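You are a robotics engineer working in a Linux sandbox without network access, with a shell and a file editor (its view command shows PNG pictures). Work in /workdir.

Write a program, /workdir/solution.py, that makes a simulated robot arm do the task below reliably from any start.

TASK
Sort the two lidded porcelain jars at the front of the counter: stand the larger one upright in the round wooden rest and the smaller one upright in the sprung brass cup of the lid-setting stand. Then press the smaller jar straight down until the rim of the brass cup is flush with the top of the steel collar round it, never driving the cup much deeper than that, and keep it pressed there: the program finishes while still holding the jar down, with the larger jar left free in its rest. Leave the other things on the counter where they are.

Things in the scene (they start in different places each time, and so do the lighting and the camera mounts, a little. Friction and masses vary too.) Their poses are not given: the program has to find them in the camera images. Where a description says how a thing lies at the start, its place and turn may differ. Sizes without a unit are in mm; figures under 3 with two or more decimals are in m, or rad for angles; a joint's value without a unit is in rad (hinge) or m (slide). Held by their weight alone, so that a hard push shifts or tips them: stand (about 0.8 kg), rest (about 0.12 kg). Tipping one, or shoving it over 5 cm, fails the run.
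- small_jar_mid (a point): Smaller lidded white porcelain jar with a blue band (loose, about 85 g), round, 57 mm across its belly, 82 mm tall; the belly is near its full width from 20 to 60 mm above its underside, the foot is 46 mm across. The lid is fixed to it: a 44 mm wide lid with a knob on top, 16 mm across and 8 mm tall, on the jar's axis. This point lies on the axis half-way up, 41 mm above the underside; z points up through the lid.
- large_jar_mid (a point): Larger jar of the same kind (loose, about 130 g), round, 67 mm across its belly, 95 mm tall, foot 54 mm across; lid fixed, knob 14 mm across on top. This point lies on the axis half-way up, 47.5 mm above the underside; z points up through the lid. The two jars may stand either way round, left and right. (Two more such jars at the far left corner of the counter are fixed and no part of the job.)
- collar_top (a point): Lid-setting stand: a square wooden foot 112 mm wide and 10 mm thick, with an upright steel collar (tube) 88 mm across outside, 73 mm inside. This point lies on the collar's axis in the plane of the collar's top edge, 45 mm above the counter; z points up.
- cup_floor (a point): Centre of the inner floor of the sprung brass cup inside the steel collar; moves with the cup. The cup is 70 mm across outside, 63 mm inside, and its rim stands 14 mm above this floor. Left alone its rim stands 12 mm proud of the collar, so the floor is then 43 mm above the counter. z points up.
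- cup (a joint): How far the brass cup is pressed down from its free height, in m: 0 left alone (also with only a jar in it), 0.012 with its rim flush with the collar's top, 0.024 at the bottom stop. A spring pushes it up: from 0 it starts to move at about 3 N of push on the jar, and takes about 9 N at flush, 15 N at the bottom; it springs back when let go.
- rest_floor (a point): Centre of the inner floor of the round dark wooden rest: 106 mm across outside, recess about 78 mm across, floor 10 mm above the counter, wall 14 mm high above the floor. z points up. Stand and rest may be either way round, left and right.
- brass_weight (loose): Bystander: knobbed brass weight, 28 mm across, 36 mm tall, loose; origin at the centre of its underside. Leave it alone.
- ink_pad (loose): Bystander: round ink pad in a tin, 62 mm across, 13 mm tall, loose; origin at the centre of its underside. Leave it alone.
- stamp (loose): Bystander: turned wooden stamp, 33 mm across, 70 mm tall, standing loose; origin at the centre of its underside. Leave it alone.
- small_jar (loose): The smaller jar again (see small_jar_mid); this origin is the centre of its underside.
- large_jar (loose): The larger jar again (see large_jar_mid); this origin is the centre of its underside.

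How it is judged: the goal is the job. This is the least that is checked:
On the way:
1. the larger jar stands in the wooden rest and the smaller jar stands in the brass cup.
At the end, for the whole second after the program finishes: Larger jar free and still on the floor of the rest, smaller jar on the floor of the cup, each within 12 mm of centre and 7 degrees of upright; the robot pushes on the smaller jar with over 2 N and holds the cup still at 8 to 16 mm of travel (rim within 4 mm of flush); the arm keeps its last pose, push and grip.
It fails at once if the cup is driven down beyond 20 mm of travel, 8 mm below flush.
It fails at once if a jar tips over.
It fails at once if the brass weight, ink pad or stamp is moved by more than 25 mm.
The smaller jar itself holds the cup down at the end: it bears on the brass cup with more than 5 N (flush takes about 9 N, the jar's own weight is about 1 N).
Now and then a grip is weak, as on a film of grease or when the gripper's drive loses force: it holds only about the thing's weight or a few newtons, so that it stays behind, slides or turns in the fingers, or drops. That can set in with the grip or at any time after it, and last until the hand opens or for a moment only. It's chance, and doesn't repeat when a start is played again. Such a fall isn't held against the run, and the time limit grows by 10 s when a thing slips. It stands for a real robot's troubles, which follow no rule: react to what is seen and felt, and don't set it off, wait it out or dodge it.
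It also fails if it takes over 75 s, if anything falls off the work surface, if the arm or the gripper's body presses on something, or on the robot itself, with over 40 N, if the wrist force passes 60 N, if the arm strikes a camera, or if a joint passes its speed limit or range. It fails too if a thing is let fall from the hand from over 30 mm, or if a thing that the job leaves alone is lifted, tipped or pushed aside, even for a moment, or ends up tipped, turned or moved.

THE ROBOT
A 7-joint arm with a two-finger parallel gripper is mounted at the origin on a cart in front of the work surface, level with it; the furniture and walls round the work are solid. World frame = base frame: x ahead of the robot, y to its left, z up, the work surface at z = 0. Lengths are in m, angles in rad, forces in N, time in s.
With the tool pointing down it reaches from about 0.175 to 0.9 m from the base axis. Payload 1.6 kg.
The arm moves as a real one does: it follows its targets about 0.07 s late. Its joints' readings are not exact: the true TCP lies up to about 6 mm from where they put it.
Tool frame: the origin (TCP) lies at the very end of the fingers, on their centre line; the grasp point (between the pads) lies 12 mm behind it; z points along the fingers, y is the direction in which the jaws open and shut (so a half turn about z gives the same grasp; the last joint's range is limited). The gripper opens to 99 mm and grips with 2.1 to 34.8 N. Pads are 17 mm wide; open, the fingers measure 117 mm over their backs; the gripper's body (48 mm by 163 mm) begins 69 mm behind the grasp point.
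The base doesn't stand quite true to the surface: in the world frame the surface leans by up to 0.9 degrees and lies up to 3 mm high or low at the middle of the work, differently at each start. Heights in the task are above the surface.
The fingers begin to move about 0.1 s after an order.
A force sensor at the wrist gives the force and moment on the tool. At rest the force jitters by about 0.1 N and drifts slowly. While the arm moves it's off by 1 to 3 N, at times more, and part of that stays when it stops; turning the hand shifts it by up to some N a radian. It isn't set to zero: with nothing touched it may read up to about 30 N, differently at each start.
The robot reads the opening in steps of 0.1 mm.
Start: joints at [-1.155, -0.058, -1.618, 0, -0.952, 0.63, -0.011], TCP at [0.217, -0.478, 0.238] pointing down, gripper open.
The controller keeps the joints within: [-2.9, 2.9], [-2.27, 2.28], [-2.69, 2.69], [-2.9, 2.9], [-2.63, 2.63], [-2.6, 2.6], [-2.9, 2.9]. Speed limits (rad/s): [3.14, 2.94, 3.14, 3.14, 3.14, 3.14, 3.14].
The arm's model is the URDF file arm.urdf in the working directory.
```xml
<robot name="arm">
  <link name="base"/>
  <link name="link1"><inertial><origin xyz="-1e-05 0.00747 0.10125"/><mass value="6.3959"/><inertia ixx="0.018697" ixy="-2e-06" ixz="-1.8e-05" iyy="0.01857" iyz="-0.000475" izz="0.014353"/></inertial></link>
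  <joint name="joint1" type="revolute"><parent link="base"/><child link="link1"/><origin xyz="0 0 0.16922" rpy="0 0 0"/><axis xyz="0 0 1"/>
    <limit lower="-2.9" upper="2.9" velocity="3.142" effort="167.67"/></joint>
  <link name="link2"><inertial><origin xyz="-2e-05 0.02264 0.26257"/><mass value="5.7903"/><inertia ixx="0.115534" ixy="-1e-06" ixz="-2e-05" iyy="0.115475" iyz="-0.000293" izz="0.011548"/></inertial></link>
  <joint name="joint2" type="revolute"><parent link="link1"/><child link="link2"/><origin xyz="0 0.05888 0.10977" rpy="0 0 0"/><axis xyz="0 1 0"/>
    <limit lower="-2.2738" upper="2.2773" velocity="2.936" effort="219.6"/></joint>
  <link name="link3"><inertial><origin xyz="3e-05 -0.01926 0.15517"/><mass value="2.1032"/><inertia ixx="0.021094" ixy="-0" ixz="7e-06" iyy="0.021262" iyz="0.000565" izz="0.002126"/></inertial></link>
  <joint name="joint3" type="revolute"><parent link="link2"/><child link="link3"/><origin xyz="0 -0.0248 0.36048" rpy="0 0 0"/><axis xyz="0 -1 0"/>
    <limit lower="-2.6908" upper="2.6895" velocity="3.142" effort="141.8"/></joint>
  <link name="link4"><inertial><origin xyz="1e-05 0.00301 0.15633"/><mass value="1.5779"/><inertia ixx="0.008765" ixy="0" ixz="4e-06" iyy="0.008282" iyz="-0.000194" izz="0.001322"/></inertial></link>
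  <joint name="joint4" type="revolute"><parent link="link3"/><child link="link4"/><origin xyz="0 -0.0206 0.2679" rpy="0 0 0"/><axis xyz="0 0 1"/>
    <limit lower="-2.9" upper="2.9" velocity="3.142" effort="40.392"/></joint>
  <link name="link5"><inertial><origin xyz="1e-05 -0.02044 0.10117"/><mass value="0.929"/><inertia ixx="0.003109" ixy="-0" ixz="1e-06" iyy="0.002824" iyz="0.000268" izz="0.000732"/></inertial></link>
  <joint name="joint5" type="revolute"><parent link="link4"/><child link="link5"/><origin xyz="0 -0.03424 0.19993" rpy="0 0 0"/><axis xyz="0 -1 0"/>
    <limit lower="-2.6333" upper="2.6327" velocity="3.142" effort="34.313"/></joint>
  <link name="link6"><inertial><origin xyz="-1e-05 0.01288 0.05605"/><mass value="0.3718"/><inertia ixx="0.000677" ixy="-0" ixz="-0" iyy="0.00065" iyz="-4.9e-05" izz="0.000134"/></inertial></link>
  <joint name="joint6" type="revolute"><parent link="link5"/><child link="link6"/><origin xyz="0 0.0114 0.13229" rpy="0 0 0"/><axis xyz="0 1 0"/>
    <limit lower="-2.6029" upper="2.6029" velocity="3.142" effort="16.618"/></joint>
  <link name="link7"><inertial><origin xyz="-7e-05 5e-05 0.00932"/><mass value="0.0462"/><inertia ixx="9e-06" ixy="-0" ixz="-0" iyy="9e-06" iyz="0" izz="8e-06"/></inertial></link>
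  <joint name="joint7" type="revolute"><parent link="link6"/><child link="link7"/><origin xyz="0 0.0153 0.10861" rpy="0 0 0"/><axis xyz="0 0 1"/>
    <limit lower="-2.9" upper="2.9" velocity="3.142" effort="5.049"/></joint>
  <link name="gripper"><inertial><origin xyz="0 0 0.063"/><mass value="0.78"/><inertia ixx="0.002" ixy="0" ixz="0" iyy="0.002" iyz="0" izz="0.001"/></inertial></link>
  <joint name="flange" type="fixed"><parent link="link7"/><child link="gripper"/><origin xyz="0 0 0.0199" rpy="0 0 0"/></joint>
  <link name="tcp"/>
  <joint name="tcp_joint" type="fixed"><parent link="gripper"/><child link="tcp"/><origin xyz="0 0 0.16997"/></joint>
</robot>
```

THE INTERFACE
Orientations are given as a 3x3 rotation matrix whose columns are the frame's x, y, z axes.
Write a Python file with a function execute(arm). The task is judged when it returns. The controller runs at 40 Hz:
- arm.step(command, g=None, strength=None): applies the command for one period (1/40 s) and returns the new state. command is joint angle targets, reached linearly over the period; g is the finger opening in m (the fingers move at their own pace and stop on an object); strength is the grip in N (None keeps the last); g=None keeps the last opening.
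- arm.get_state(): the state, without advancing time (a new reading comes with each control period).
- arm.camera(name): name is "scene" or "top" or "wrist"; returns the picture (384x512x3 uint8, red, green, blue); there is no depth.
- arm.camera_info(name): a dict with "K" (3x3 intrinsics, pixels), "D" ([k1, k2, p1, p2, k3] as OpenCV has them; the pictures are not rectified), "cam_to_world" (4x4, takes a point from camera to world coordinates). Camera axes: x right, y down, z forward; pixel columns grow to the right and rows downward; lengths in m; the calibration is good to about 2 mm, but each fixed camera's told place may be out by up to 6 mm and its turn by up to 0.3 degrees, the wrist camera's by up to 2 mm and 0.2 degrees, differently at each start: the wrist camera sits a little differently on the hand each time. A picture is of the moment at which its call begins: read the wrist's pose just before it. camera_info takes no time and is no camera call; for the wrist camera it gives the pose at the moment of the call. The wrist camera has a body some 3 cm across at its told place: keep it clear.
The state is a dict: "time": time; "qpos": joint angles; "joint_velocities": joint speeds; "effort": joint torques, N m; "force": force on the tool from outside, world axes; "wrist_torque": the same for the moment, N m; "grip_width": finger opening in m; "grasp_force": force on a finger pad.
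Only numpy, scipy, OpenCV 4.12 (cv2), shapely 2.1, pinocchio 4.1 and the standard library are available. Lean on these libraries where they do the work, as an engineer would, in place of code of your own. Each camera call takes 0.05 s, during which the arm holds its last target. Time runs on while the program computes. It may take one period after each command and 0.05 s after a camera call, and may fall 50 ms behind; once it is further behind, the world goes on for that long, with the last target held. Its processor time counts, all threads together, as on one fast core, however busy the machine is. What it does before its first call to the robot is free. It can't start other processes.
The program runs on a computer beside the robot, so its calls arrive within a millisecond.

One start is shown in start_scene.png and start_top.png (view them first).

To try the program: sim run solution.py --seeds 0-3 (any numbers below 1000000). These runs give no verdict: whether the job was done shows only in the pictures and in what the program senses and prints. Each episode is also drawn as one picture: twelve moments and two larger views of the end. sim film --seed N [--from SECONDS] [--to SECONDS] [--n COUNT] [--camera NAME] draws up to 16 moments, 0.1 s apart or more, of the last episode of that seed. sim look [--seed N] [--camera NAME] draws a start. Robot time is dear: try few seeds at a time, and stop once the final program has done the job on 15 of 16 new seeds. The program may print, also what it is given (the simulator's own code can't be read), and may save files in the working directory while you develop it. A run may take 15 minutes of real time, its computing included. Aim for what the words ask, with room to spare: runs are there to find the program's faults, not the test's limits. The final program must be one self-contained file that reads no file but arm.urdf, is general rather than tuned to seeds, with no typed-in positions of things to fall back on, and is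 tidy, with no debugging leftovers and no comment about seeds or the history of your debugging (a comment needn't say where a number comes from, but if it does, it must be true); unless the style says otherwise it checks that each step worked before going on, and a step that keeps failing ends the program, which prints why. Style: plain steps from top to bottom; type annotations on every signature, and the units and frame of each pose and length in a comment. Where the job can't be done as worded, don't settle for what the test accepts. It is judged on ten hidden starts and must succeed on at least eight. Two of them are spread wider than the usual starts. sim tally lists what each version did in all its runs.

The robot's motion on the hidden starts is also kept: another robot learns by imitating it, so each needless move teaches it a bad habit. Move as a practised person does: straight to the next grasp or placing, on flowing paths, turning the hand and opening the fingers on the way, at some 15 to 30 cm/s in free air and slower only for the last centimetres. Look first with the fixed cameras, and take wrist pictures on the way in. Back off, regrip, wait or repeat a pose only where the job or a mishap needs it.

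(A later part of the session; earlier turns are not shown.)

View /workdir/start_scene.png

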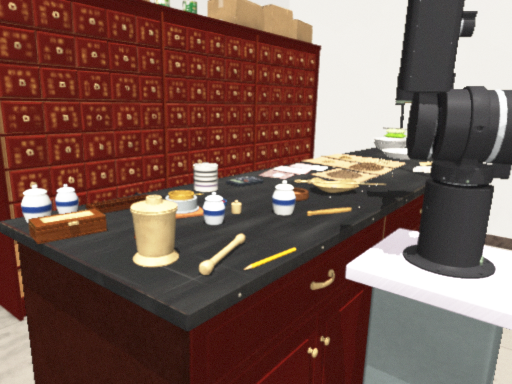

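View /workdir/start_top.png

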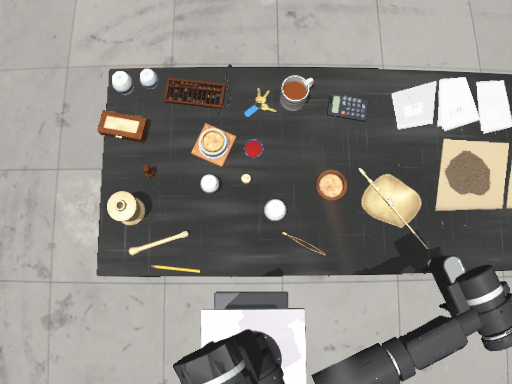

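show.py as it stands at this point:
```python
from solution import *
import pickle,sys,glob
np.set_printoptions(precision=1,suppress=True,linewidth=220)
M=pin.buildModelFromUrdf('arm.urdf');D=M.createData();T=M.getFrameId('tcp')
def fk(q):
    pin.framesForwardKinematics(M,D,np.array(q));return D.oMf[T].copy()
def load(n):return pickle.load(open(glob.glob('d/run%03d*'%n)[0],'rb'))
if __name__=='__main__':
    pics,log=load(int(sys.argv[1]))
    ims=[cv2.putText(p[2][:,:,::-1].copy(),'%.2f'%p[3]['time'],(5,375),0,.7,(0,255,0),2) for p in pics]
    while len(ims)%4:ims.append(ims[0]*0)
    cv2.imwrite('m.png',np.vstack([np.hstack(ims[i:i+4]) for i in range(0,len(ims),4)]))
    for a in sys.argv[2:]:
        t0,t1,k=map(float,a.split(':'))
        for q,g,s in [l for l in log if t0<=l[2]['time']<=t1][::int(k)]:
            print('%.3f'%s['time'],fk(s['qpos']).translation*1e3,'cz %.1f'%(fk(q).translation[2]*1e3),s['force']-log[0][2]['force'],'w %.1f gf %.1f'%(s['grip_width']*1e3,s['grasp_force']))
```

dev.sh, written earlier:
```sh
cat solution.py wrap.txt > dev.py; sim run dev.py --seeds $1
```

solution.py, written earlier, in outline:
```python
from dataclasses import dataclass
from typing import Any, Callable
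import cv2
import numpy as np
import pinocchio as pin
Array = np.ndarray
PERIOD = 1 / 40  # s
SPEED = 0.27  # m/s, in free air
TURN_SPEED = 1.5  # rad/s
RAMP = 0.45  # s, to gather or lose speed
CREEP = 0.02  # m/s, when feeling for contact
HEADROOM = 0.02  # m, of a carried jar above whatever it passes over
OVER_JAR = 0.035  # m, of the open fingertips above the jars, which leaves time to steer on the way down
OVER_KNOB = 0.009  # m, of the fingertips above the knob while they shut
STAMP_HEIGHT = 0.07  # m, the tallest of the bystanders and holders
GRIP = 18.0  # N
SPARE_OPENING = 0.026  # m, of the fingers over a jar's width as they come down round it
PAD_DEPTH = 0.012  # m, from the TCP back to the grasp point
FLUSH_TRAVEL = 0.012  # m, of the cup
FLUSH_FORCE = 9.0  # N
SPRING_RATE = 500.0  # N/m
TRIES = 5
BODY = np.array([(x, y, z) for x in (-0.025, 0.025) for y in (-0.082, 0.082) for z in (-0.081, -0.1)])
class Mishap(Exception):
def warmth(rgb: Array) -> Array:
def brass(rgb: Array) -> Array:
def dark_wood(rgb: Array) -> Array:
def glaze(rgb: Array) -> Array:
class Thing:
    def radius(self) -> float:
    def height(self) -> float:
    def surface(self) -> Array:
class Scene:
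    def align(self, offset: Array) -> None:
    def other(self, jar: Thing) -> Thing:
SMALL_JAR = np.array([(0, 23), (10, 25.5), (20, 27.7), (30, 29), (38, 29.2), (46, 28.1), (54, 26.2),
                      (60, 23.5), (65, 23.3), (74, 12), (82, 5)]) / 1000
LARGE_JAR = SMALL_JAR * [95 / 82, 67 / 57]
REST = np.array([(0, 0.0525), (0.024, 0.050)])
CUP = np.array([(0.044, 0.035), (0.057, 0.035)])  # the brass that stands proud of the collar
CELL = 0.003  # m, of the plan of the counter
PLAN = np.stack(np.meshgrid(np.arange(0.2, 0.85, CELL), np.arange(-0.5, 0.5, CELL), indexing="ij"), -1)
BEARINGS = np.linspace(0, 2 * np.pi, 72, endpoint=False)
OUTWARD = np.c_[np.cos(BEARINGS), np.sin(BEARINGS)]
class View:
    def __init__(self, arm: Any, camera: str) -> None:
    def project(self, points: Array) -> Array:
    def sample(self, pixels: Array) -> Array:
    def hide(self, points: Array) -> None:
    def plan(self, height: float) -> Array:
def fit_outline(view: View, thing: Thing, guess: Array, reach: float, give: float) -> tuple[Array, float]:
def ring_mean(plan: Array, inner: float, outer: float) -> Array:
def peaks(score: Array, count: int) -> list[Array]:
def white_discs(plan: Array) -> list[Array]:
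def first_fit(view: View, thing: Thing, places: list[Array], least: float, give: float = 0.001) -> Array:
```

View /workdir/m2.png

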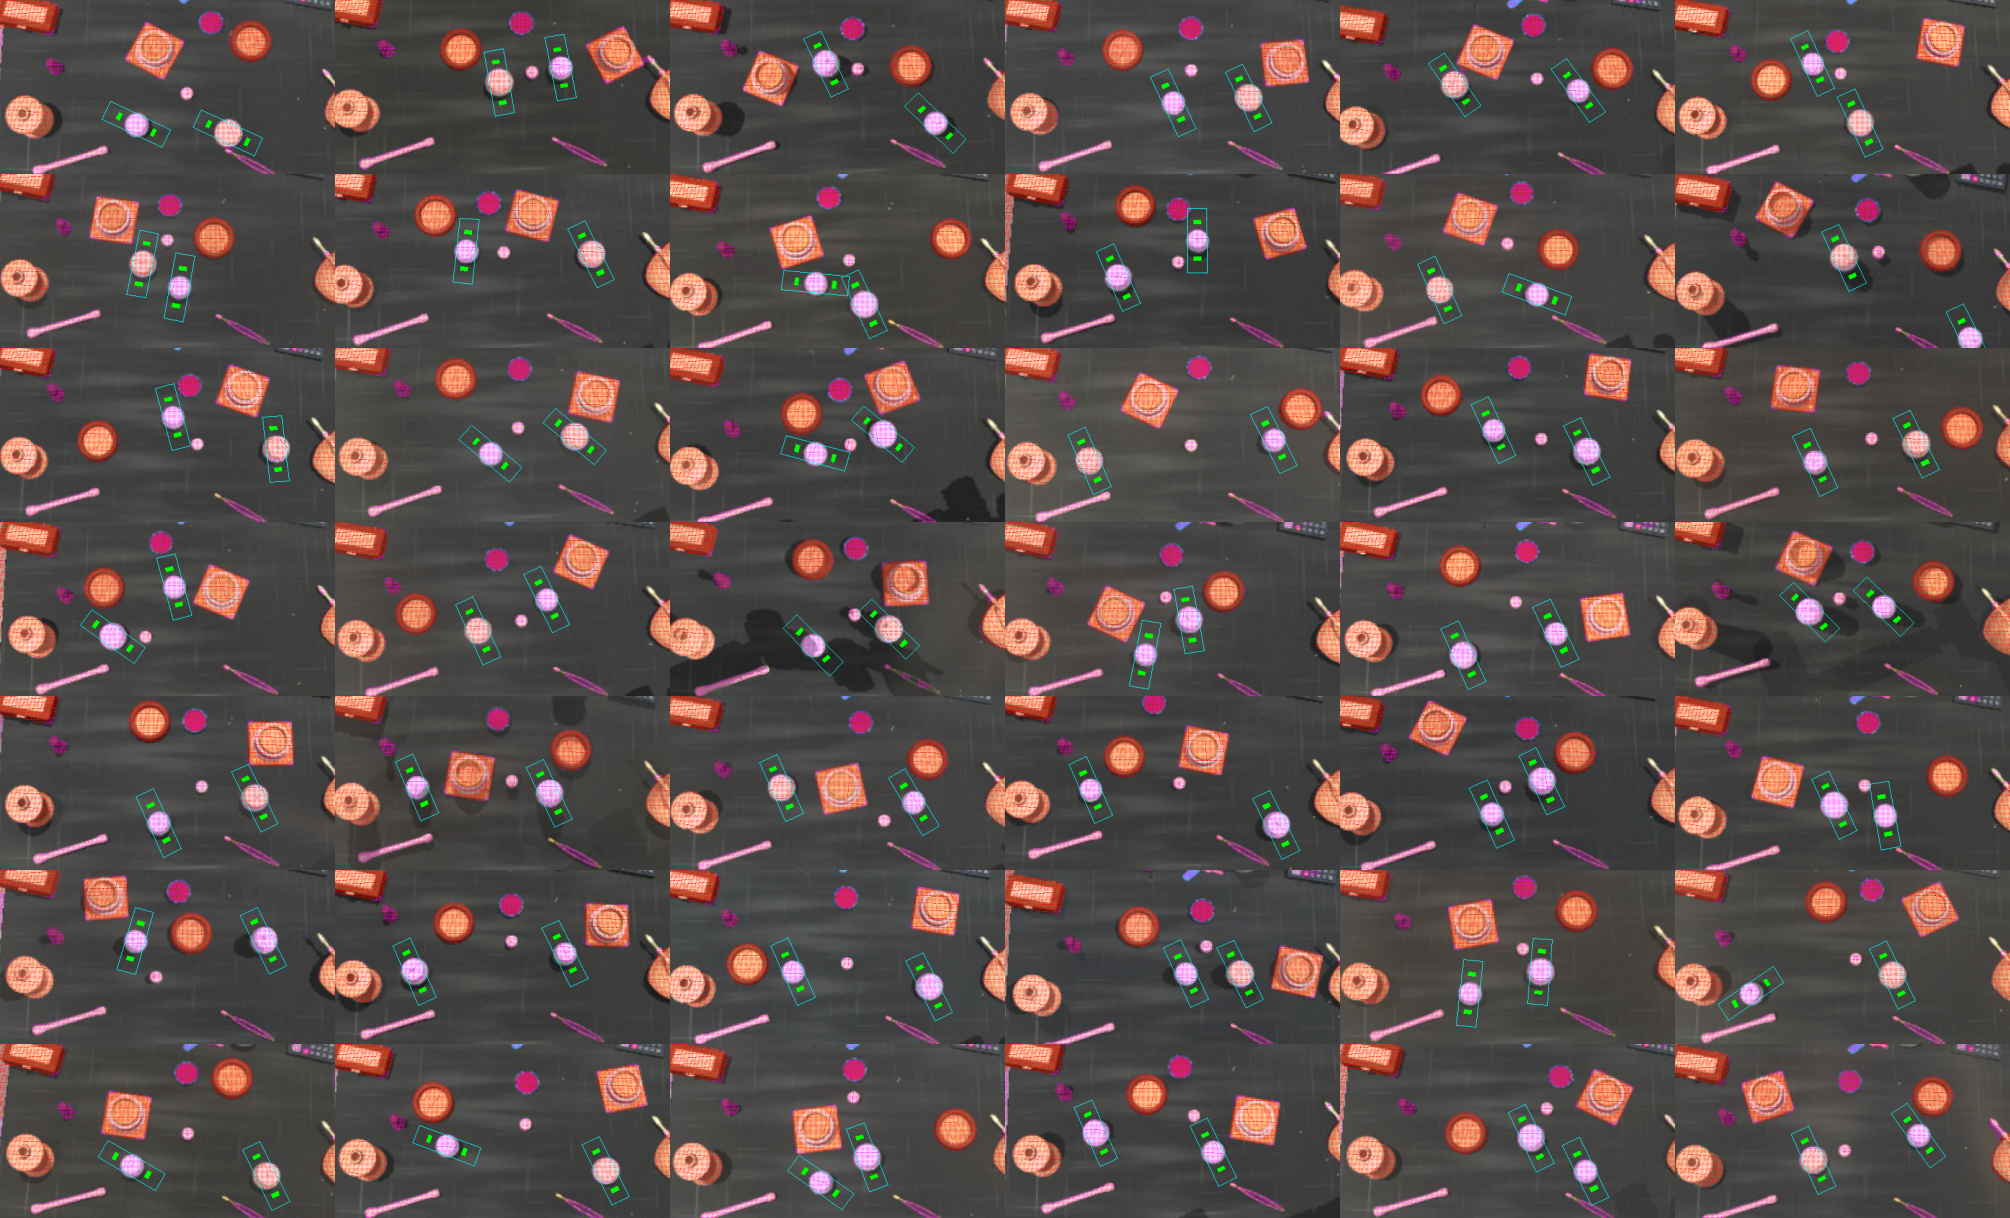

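```bash
cd /workdir; sh dev.sh 35-36; python3 - <<'E'
from show import *
im=np.full((600,1700,3),255,np.uint8);ims=[]
for r,n in enumerate((15,16)):
    p,l=load(n);t=np.array([s['time'] for q,g,s in l]);P=np.array([fk(s['qpos']).translation for q,g,s in l])
    v=np.linalg.norm(np.diff(P,axis=0),axis=1)/np.diff(t)
    for y,c in((v,(0,0,255)),(P[1:,2],(255,0,0)),(np.array([s['grip_width'] for q,g,s in l])[1:],(0,160,0))):
        cv2.polylines(im,[np.c_[t[1:]*95,r*300+290-y*900].astype(np.int32)],False,c,1,cv2.LINE_AA)
    ims.append(np.hstack([cv2.resize(x[2][:,:,::-1],(283,212)) for x in p[1:7]]))
    # sideways travel vs height while leaving the large jar
    k=np.searchsorted(t,p[3][3]['time']);print([(round(np.linalg.norm(P[i,:2]-P[k-8,:2])*1e3),round(P[i,2]*1e3)) for i in range(k-2,k+16,2)])
cv2.imwrite('m2.png',np.vstack([im[:,:1698]]+ims))
E
```

View /workdir/m2.png

```text
seed 35: ran (17.0 s)
  peaks (forces smoothed over 0.04 s; joint_speed as a share of its limit): {'wrist_N': 8.79, 'joint_speed': 0.36}
  printed:
    The large jar stands in the rest.
    The small jar stands in the cup.
    Holding the jar 11.6 mm down with 8.7 N.
    d/run016_1ea3.pkl
seed 36: ran (15.57 s)
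  peaks (forces smoothed over 0.04 s; joint_speed as a share of its limit): {'wrist_N': 10.71, 'joint_speed': 0.25}
  printed:
    The large jar stands in the rest.
    The small jar stands in the cup.
    Holding the jar 11.8 mm down with 9.2 N.
    d/run015_2692.pkl
seed 35 drawn, picture: /workdir/pics/film_18_35.png
seed 36 drawn, picture: /workdir/pics/film_18_36.png
2 run
[(0, 64), (0, 77), (3, 106), (3, 118), (3, 128), (2, 135), (2, 139), (6, 141), (14, 140)]
[(1, 65), (0, 76), (2, 104), (2, 117), (2, 128), (2, 136), (2, 141), (7, 143), (14, 143)]
```

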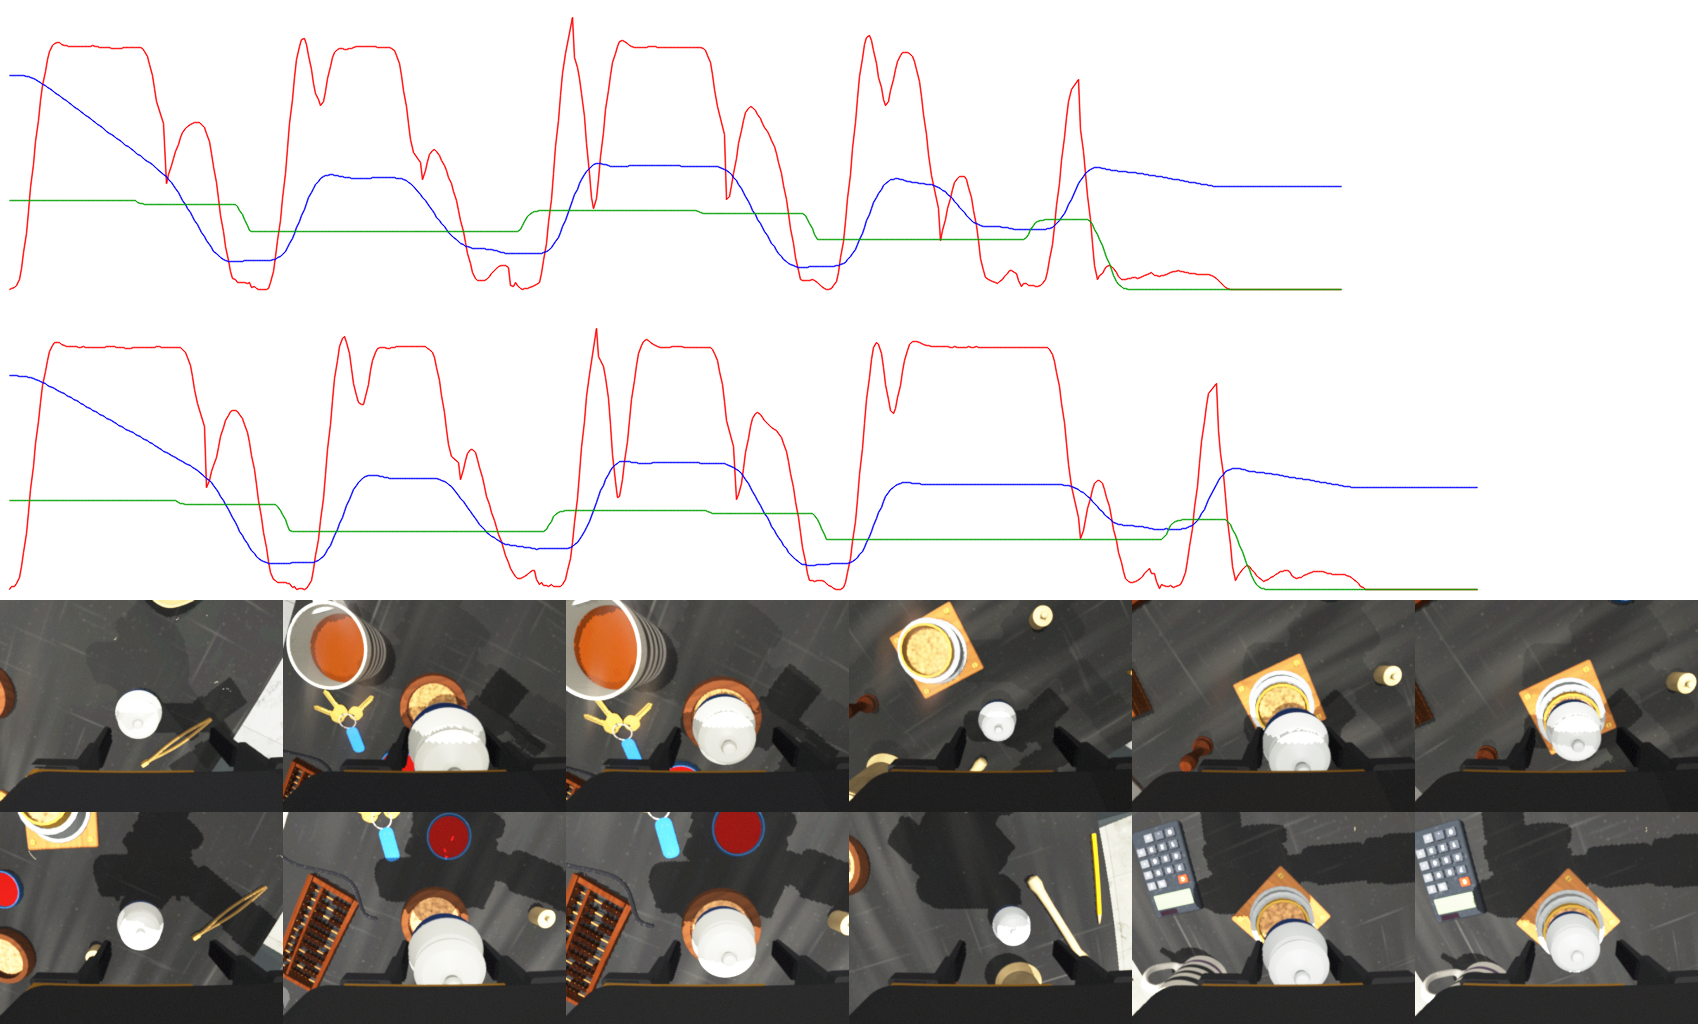

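```bash
cd /workdir; cat > replay.py <<'E'
import solution as S,sys,numpy as np
from show import load
np.set_printoptions(precision=4,suppress=True)
f0=S.fit_outline
def f(v,t,g,r,gi):
    b,m=f0(v,t,g,r,gi)
    if gi>.001:print('  ',t.name,b-g,round(m,2))
    return b,m
S.fit_outline=f
for n in sys.argv[1:]:
    p,l=load(int(n))
    class A:
        i=0;k=0
        def get_state(s):return p[0][3]
        def step(s,*a):s.i+=1;return l[s.i-1][2]
        def camera_info(s,n):return p[s.k][1]
        def camera(s,n):s.k+=1;return p[s.k-1][2]
    S.execute(A())
E
python3 replay.py 15 16
```

```text
   large jar [ 0.0066 -0.0007  0.0012] 0.99
   large jar [-0.0025  0.0011  0.0004] 0.46
   rest [ 0.0009 -0.0011  0.0017] 0.61
   large jar [ 0.0009  0.     -0.0021] 0.62
The large jar stands in the rest.
   small jar [ 0.002   0.0012 -0.0002] 0.97
   small jar [-0.0024 -0.0003  0.001 ] 0.43
   cup [ 0.0045  0.0016 -0.0003] 0.61
   small jar [ 0.0002  0.0001 -0.0011] 0.6
The small jar stands in the cup.
Holding the jar 11.8 mm down with 9.2 N.
   large jar [ 0.0043 -0.0027 -0.0015] 1.0
   large jar [-0.0018  0.0009 -0.0029] 0.47
   rest [-0.0006  0.0003  0.0012] 0.58
   large jar [ 0.0005 -0.0005 -0.0021] 0.57
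The large jar stands in the rest.
   small jar [0.0025 0.0013 0.0023] 1.0
   small jar [-0.0006  0.0014 -0.0006] 0.47
   cup [ 0.0016 -0.001  -0.0013] 0.53
   small jar [ 0.0005 -0.0004 -0.0016] 0.61
The small jar stands in the cup.
Holding the jar 11.6 mm down with 8.7 N.
```

```bash
cd /workdir; awk 'length>120' solution.py; grep -n "DBG\|seed" solution.py; md5sum solution.py; sim run solution.py --seeds 1000-1007
```

```text
f8a571f07ad391b302fe1a48638f8b10  solution.py
seed 1000: ran (16.02 s)
  peaks (forces smoothed over 0.04 s; joint_speed as a share of its limit): {'wrist_N': 10.25, 'joint_speed': 0.17}
  printed:
    The large jar stands in the rest.
    The small jar stands in the cup.
    Holding the jar 11.7 mm down with 8.9 N.
seed 1001: ran (14.72 s)
  peaks (forces smoothed over 0.04 s; joint_speed as a share of its limit): {'wrist_N': 11.3, 'joint_speed': 0.23}
  printed:
    The large jar stands in the rest.
    The small jar stands in the cup.
    Holding the jar 12.1 mm down with 8.6 N.
seed 1002: ran (16.35 s)
  peaks (forces smoothed over 0.04 s; joint_speed as a share of its limit): {'wrist_N': 13.15, 'joint_speed': 0.4}
  printed:
    The large jar stands in the rest.
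    The small jar stands in the cup.
    Holding the jar 11.7 mm down with 8.6 N.
seed 1003: ran (15.72 s)
  peaks (forces smoothed over 0.04 s; joint_speed as a share of its limit): {'wrist_N': 11.5, 'joint_speed': 0.21}
  printed:
    The large jar stands in the rest.
    The small jar stands in the cup.
    Holding the jar 11.9 mm down with 8.9 N.
seed 1004: ran (14.47 s)
  peaks (forces smoothed over 0.04 s; joint_speed as a share of its limit): {'wrist_N': 13.9, 'joint_speed': 0.22}
  printed:
    The large jar stands in the rest.
    The small jar stands in the cup.
    Holding the jar 12.0 mm down with 8.7 N.
seed 1005: ran (14.5 s)
  peaks (forces smoothed over 0.04 s; joint_speed as a share of its limit): {'wrist_N': 14.86, 'joint_speed': 0.25}
  printed:
    The large jar stands in the rest.
    The small jar stands in the cup.
    Holding the jar 11.8 mm down with 8.7 N.
seed 1006: ran (15.0 s)
  peaks (forces smoothed over 0.04 s; joint_speed as a share of its limit): {'wrist_N': 13.62, 'joint_speed': 0.19}
  printed:
    The large jar stands in the rest.
    The small jar stands in the cup.
    Holding the jar 11.9 mm down with 8.5 N.
seed 1007: ran (15.3 s, 0.05 s of it while the program computed)
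  peaks (forces smoothed over 0.04 s; joint_speed as a share of its limit): {'wrist_N': 8.69, 'joint_speed': 0.24}
  printed:
    The large jar stands in the rest.
    The small jar stands in the cup.
    Holding the jar 11.7 mm down with 8.9 N.
seed 1000 drawn, picture: /workdir/pics/film_26_1000.png
seed 1001 drawn, picture: /workdir/pics/film_26_1001.png
seed 1002 drawn, picture: /workdir/pics/film_26_1002.png
seed 1003 drawn, picture: /workdir/pics/film_26_1003.png
seed 1004 drawn, picture: /workdir/pics/film_26_1004.png
seed 1005 drawn, picture: /workdir/pics/film_26_1005.png
seed 1006 drawn, picture: /workdir/pics/film_26_1006.png
seed 1007 drawn, picture: /workdir/pics/film_26_1007.png
8 run
```

```bash
cd /workdir; sim run solution.py --seeds 1008-1015; python3 - <<'E'
import cv2,glob,numpy as np
for name,rng in(('m.png',range(1000,1008)),('m2.png',range(1008,1016))):
    t=[]
    for s in rng:
        im=cv2.imread(glob.glob(f'pics/film_*_{s}.png')[0]);z=lambda a:cv2.resize(a[85:160,40:230],(500,197),interpolation=cv2.INTER_CUBIC)
        t.append(cv2.convertScaleAbs(np.vstack([z(im[:225,:300]),z(im[450:675,900:]),im[760:1020,60:560],im[760:1020,680:1180]]),alpha=1.5))
    cv2.imwrite(name,np.vstack([np.hstack(t[:4]),np.hstack(t[4:])]))
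E
```

View /workdir/m.png

View /workdir/m2.png

```text
seed 1008: ran (14.6 s)
  peaks (forces smoothed over 0.04 s; joint_speed as a share of its limit): {'wrist_N': 11.92, 'joint_speed': 0.52}
  printed:
    The large jar stands in the rest.
    The small jar stands in the cup.
    Holding the jar 11.6 mm down with 8.5 N.
seed 1009: ran (16.6 s)
  peaks (forces smoothed over 0.04 s; joint_speed as a share of its limit): {'wrist_N': 11.86, 'joint_speed': 0.21}
  printed:
    The large jar stands in the rest.
    The small jar stands in the cup.
    Holding the jar 11.6 mm down with 8.7 N.
seed 1010: ran (15.05 s)
  peaks (forces smoothed over 0.04 s; joint_speed as a share of its limit): {'wrist_N': 10.54, 'joint_speed': 0.39}
  printed:
    The large jar stands in the rest.
    The small jar stands in the cup.
    Holding the jar 11.8 mm down with 8.7 N.
seed 1011: ran (16.3 s)
  peaks (forces smoothed over 0.04 s; joint_speed as a share of its limit): {'wrist_N': 11.32, 'joint_speed': 0.25}
  printed:
    The large jar stands in the rest.
    The small jar stands in the cup.
    Holding the jar 11.9 mm down with 9.1 N.
seed 1012: ran (15.32 s)
  peaks (forces smoothed over 0.04 s; joint_speed as a share of its limit): {'wrist_N': 8.9, 'joint_speed': 0.22}
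  printed:
    The large jar stands in the rest.
    The small jar stands in the cup.
    Holding the jar 12.0 mm down with 8.6 N.
seed 1013: ran (14.57 s)
  peaks (forces smoothed over 0.04 s; joint_speed as a share of its limit): {'wrist_N': 10.53, 'joint_speed': 0.25}
  printed:
    The large jar stands in the rest.
    The small jar stands in the cup.
    Holding the jar 11.9 mm down with 8.7 N.
seed 1014: ran (15.42 s)
  peaks (forces smoothed over 0.04 s; joint_speed as a share of its limit): {'wrist_N': 14.83, 'joint_speed': 0.31}
  printed:
    The large jar stands in the rest.
    The small jar stands in the cup.
    Holding the jar 11.7 mm down with 8.7 N.
seed 1015: ran (15.15 s)
  peaks (forces smoothed over 0.04 s; joint_speed as a share of its limit): {'wrist_N': 10.52, 'joint_speed': 0.24}
  printed:
    The large jar stands in the rest.
    The small jar stands in the cup.
    Holding the jar 11.8 mm down with 8.6 N.
seed 1008 drawn, picture: /workdir/pics/film_34_1008.png
seed 1009 drawn, picture: /workdir/pics/film_34_1009.png
seed 1010 drawn, picture: /workdir/pics/film_34_1010.png
seed 1011 drawn, picture: /workdir/pics/film_34_1011.png
seed 1012 drawn, picture: /workdir/pics/film_34_1012.png
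seed 1013 drawn, picture: /workdir/pics/film_34_1013.png
seed 1014 drawn, picture: /workdir/pics/film_34_1014.png
seed 1015 drawn, picture: /workdir/pics/film_34_1015.png
8 run
```

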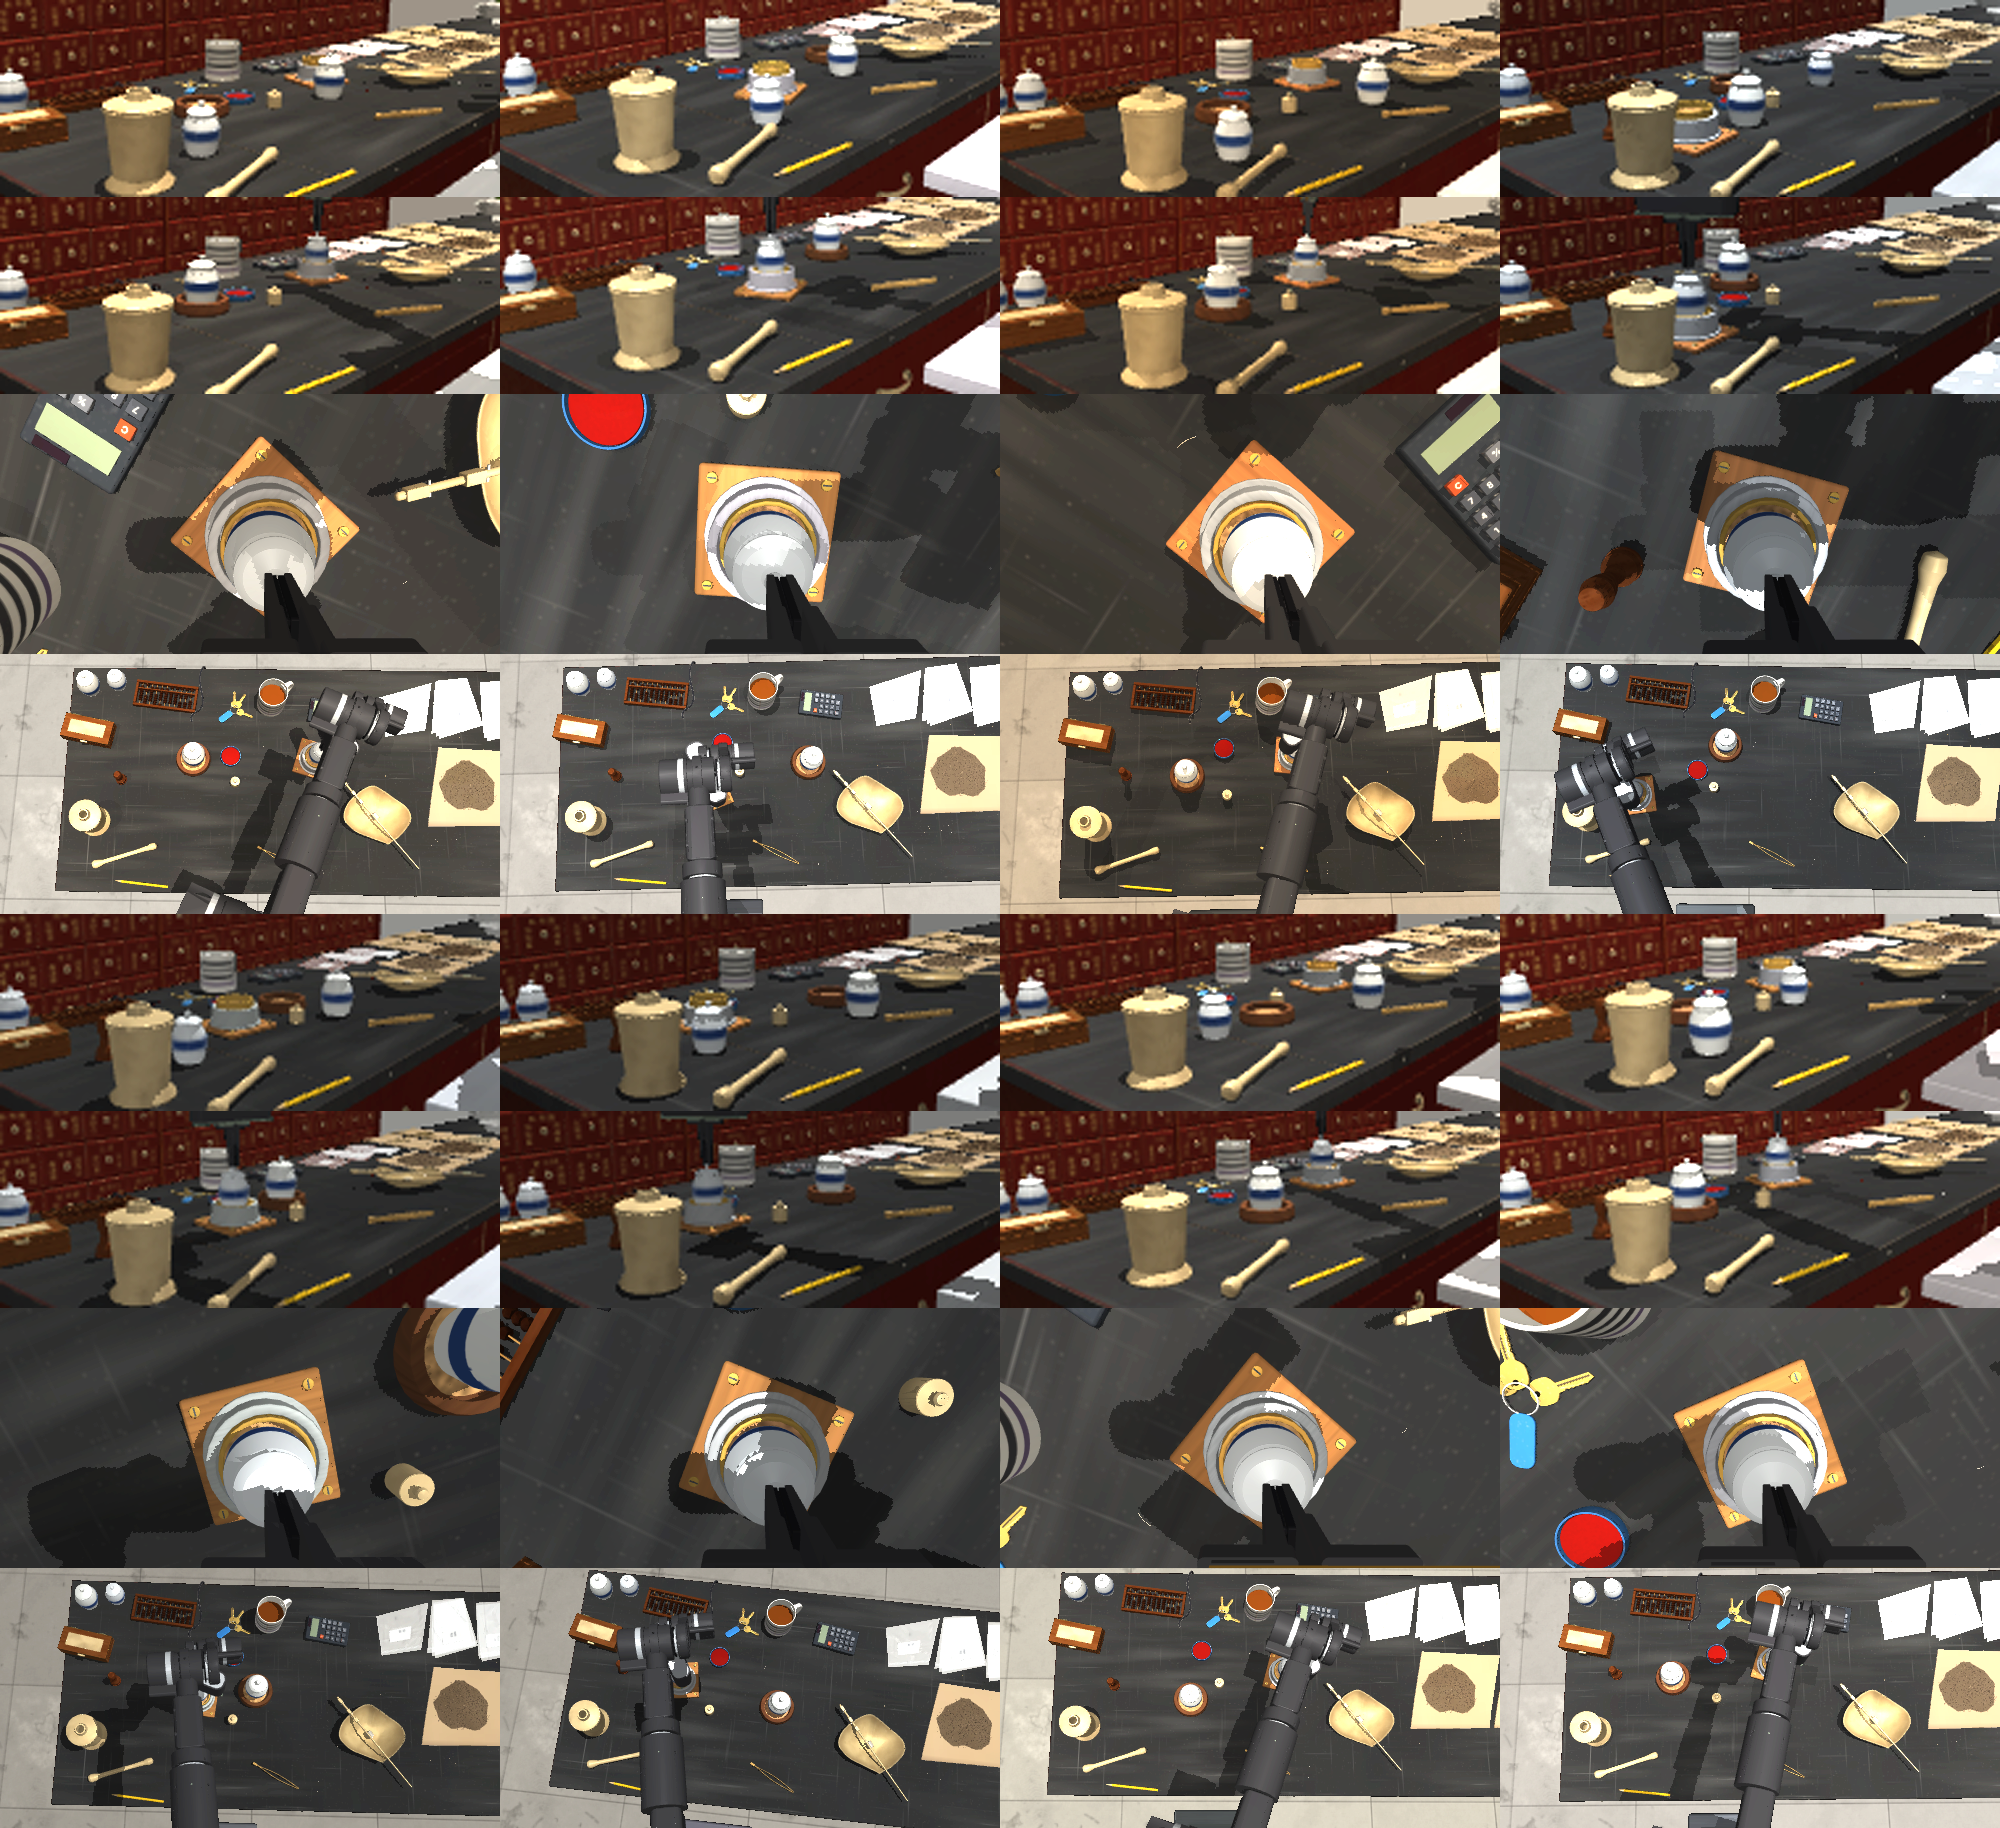

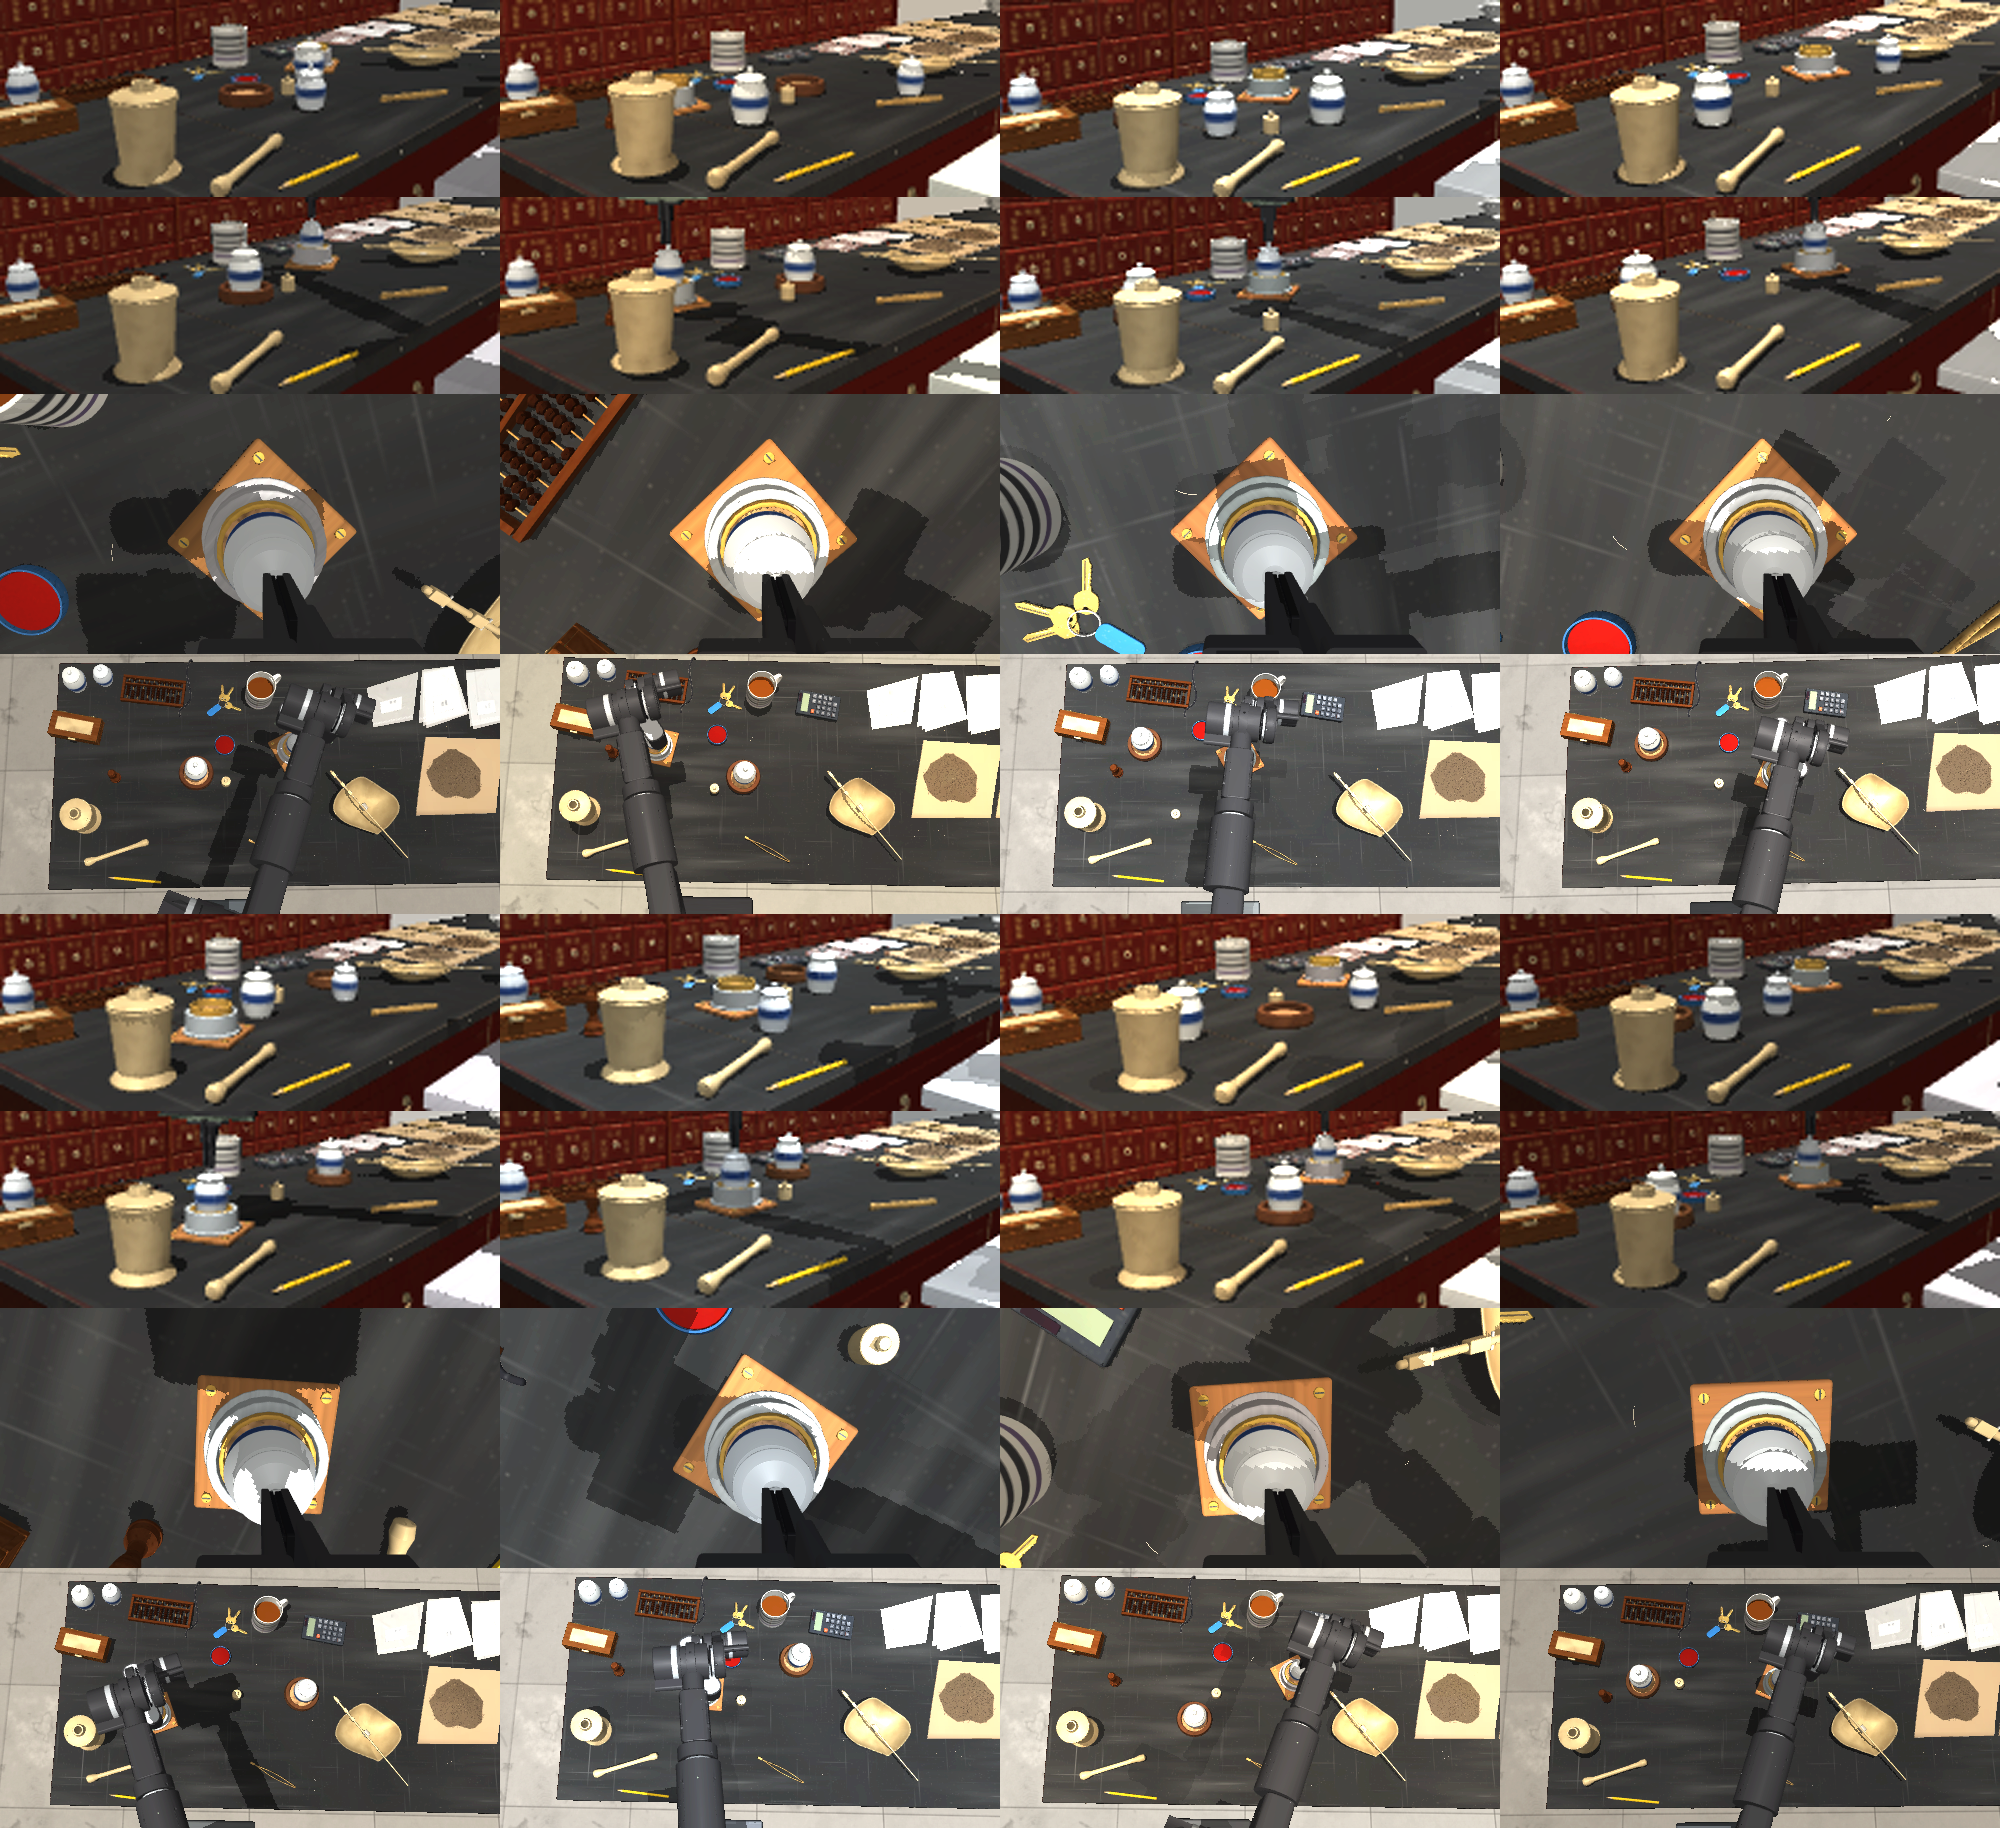

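```bash
cd /workdir; sim tally; md5sum solution.py; mkdir -p scratch; mv probe.py vis.py t?.py cal.py show.py replay.py sol_dbg.py dev*.py dev*.sh wrap*.txt m.png m2.png d scratch/; rm -rf __pycache__; ls
```

```text
version 1, probe.py: 1 runs, on seeds 0; peak wrist force 1 N, highest fall 0 mm, largest shift of a thing to be left alone 0 mm
version 2, dev.py: 1 runs, on seeds 0; peak wrist force 8 N, highest fall 0 mm, largest shift of a thing to be left alone 0 mm
version 3, dev.py: 4 runs, on seeds 1-4; peak wrist force 15 N, highest fall 0 mm, largest shift of a thing to be left alone 0 mm
version 4, dev.py: 6 runs, on seeds 11,14-15,20,25,35; peak wrist force 13 N, highest fall 0 mm, largest shift of a thing to be left alone 0 mm
version 5, devf.py: 1 runs, on seeds 6; peak wrist force 13 N, highest fall 1 mm, largest shift of a thing to be left alone 0 mm
version 6, devf.py: 1 runs, on seeds 7; peak wrist force 4 N, highest fall 68 mm, largest shift of a thing to be left alone 2 mm
version 7, devf.py: 1 runs, on seeds 8; peak wrist force 9 N, highest fall 1 mm, largest shift of a thing to be left alone 0 mm
version 8, devf.py: 1 runs, on seeds 9; peak wrist force 10 N, highest fall 0 mm, largest shift of a thing to be left alone 0 mm
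version 9, dev.py: 2 runs, on seeds 35-36; peak wrist force 11 N, highest fall 0 mm, largest shift of a thing to be left alone 0 mm
version 10, solution.py as it stands: 16 runs, on seeds 1000-1015; peak wrist force 15 N, highest fall 0 mm, largest shift of a thing to be left alone 0 mm
f8a571f07ad391b302fe1a48638f8b10  solution.py
arm.urdf
pics
scratch
solution.py
start_scene.png
start_top.png
```

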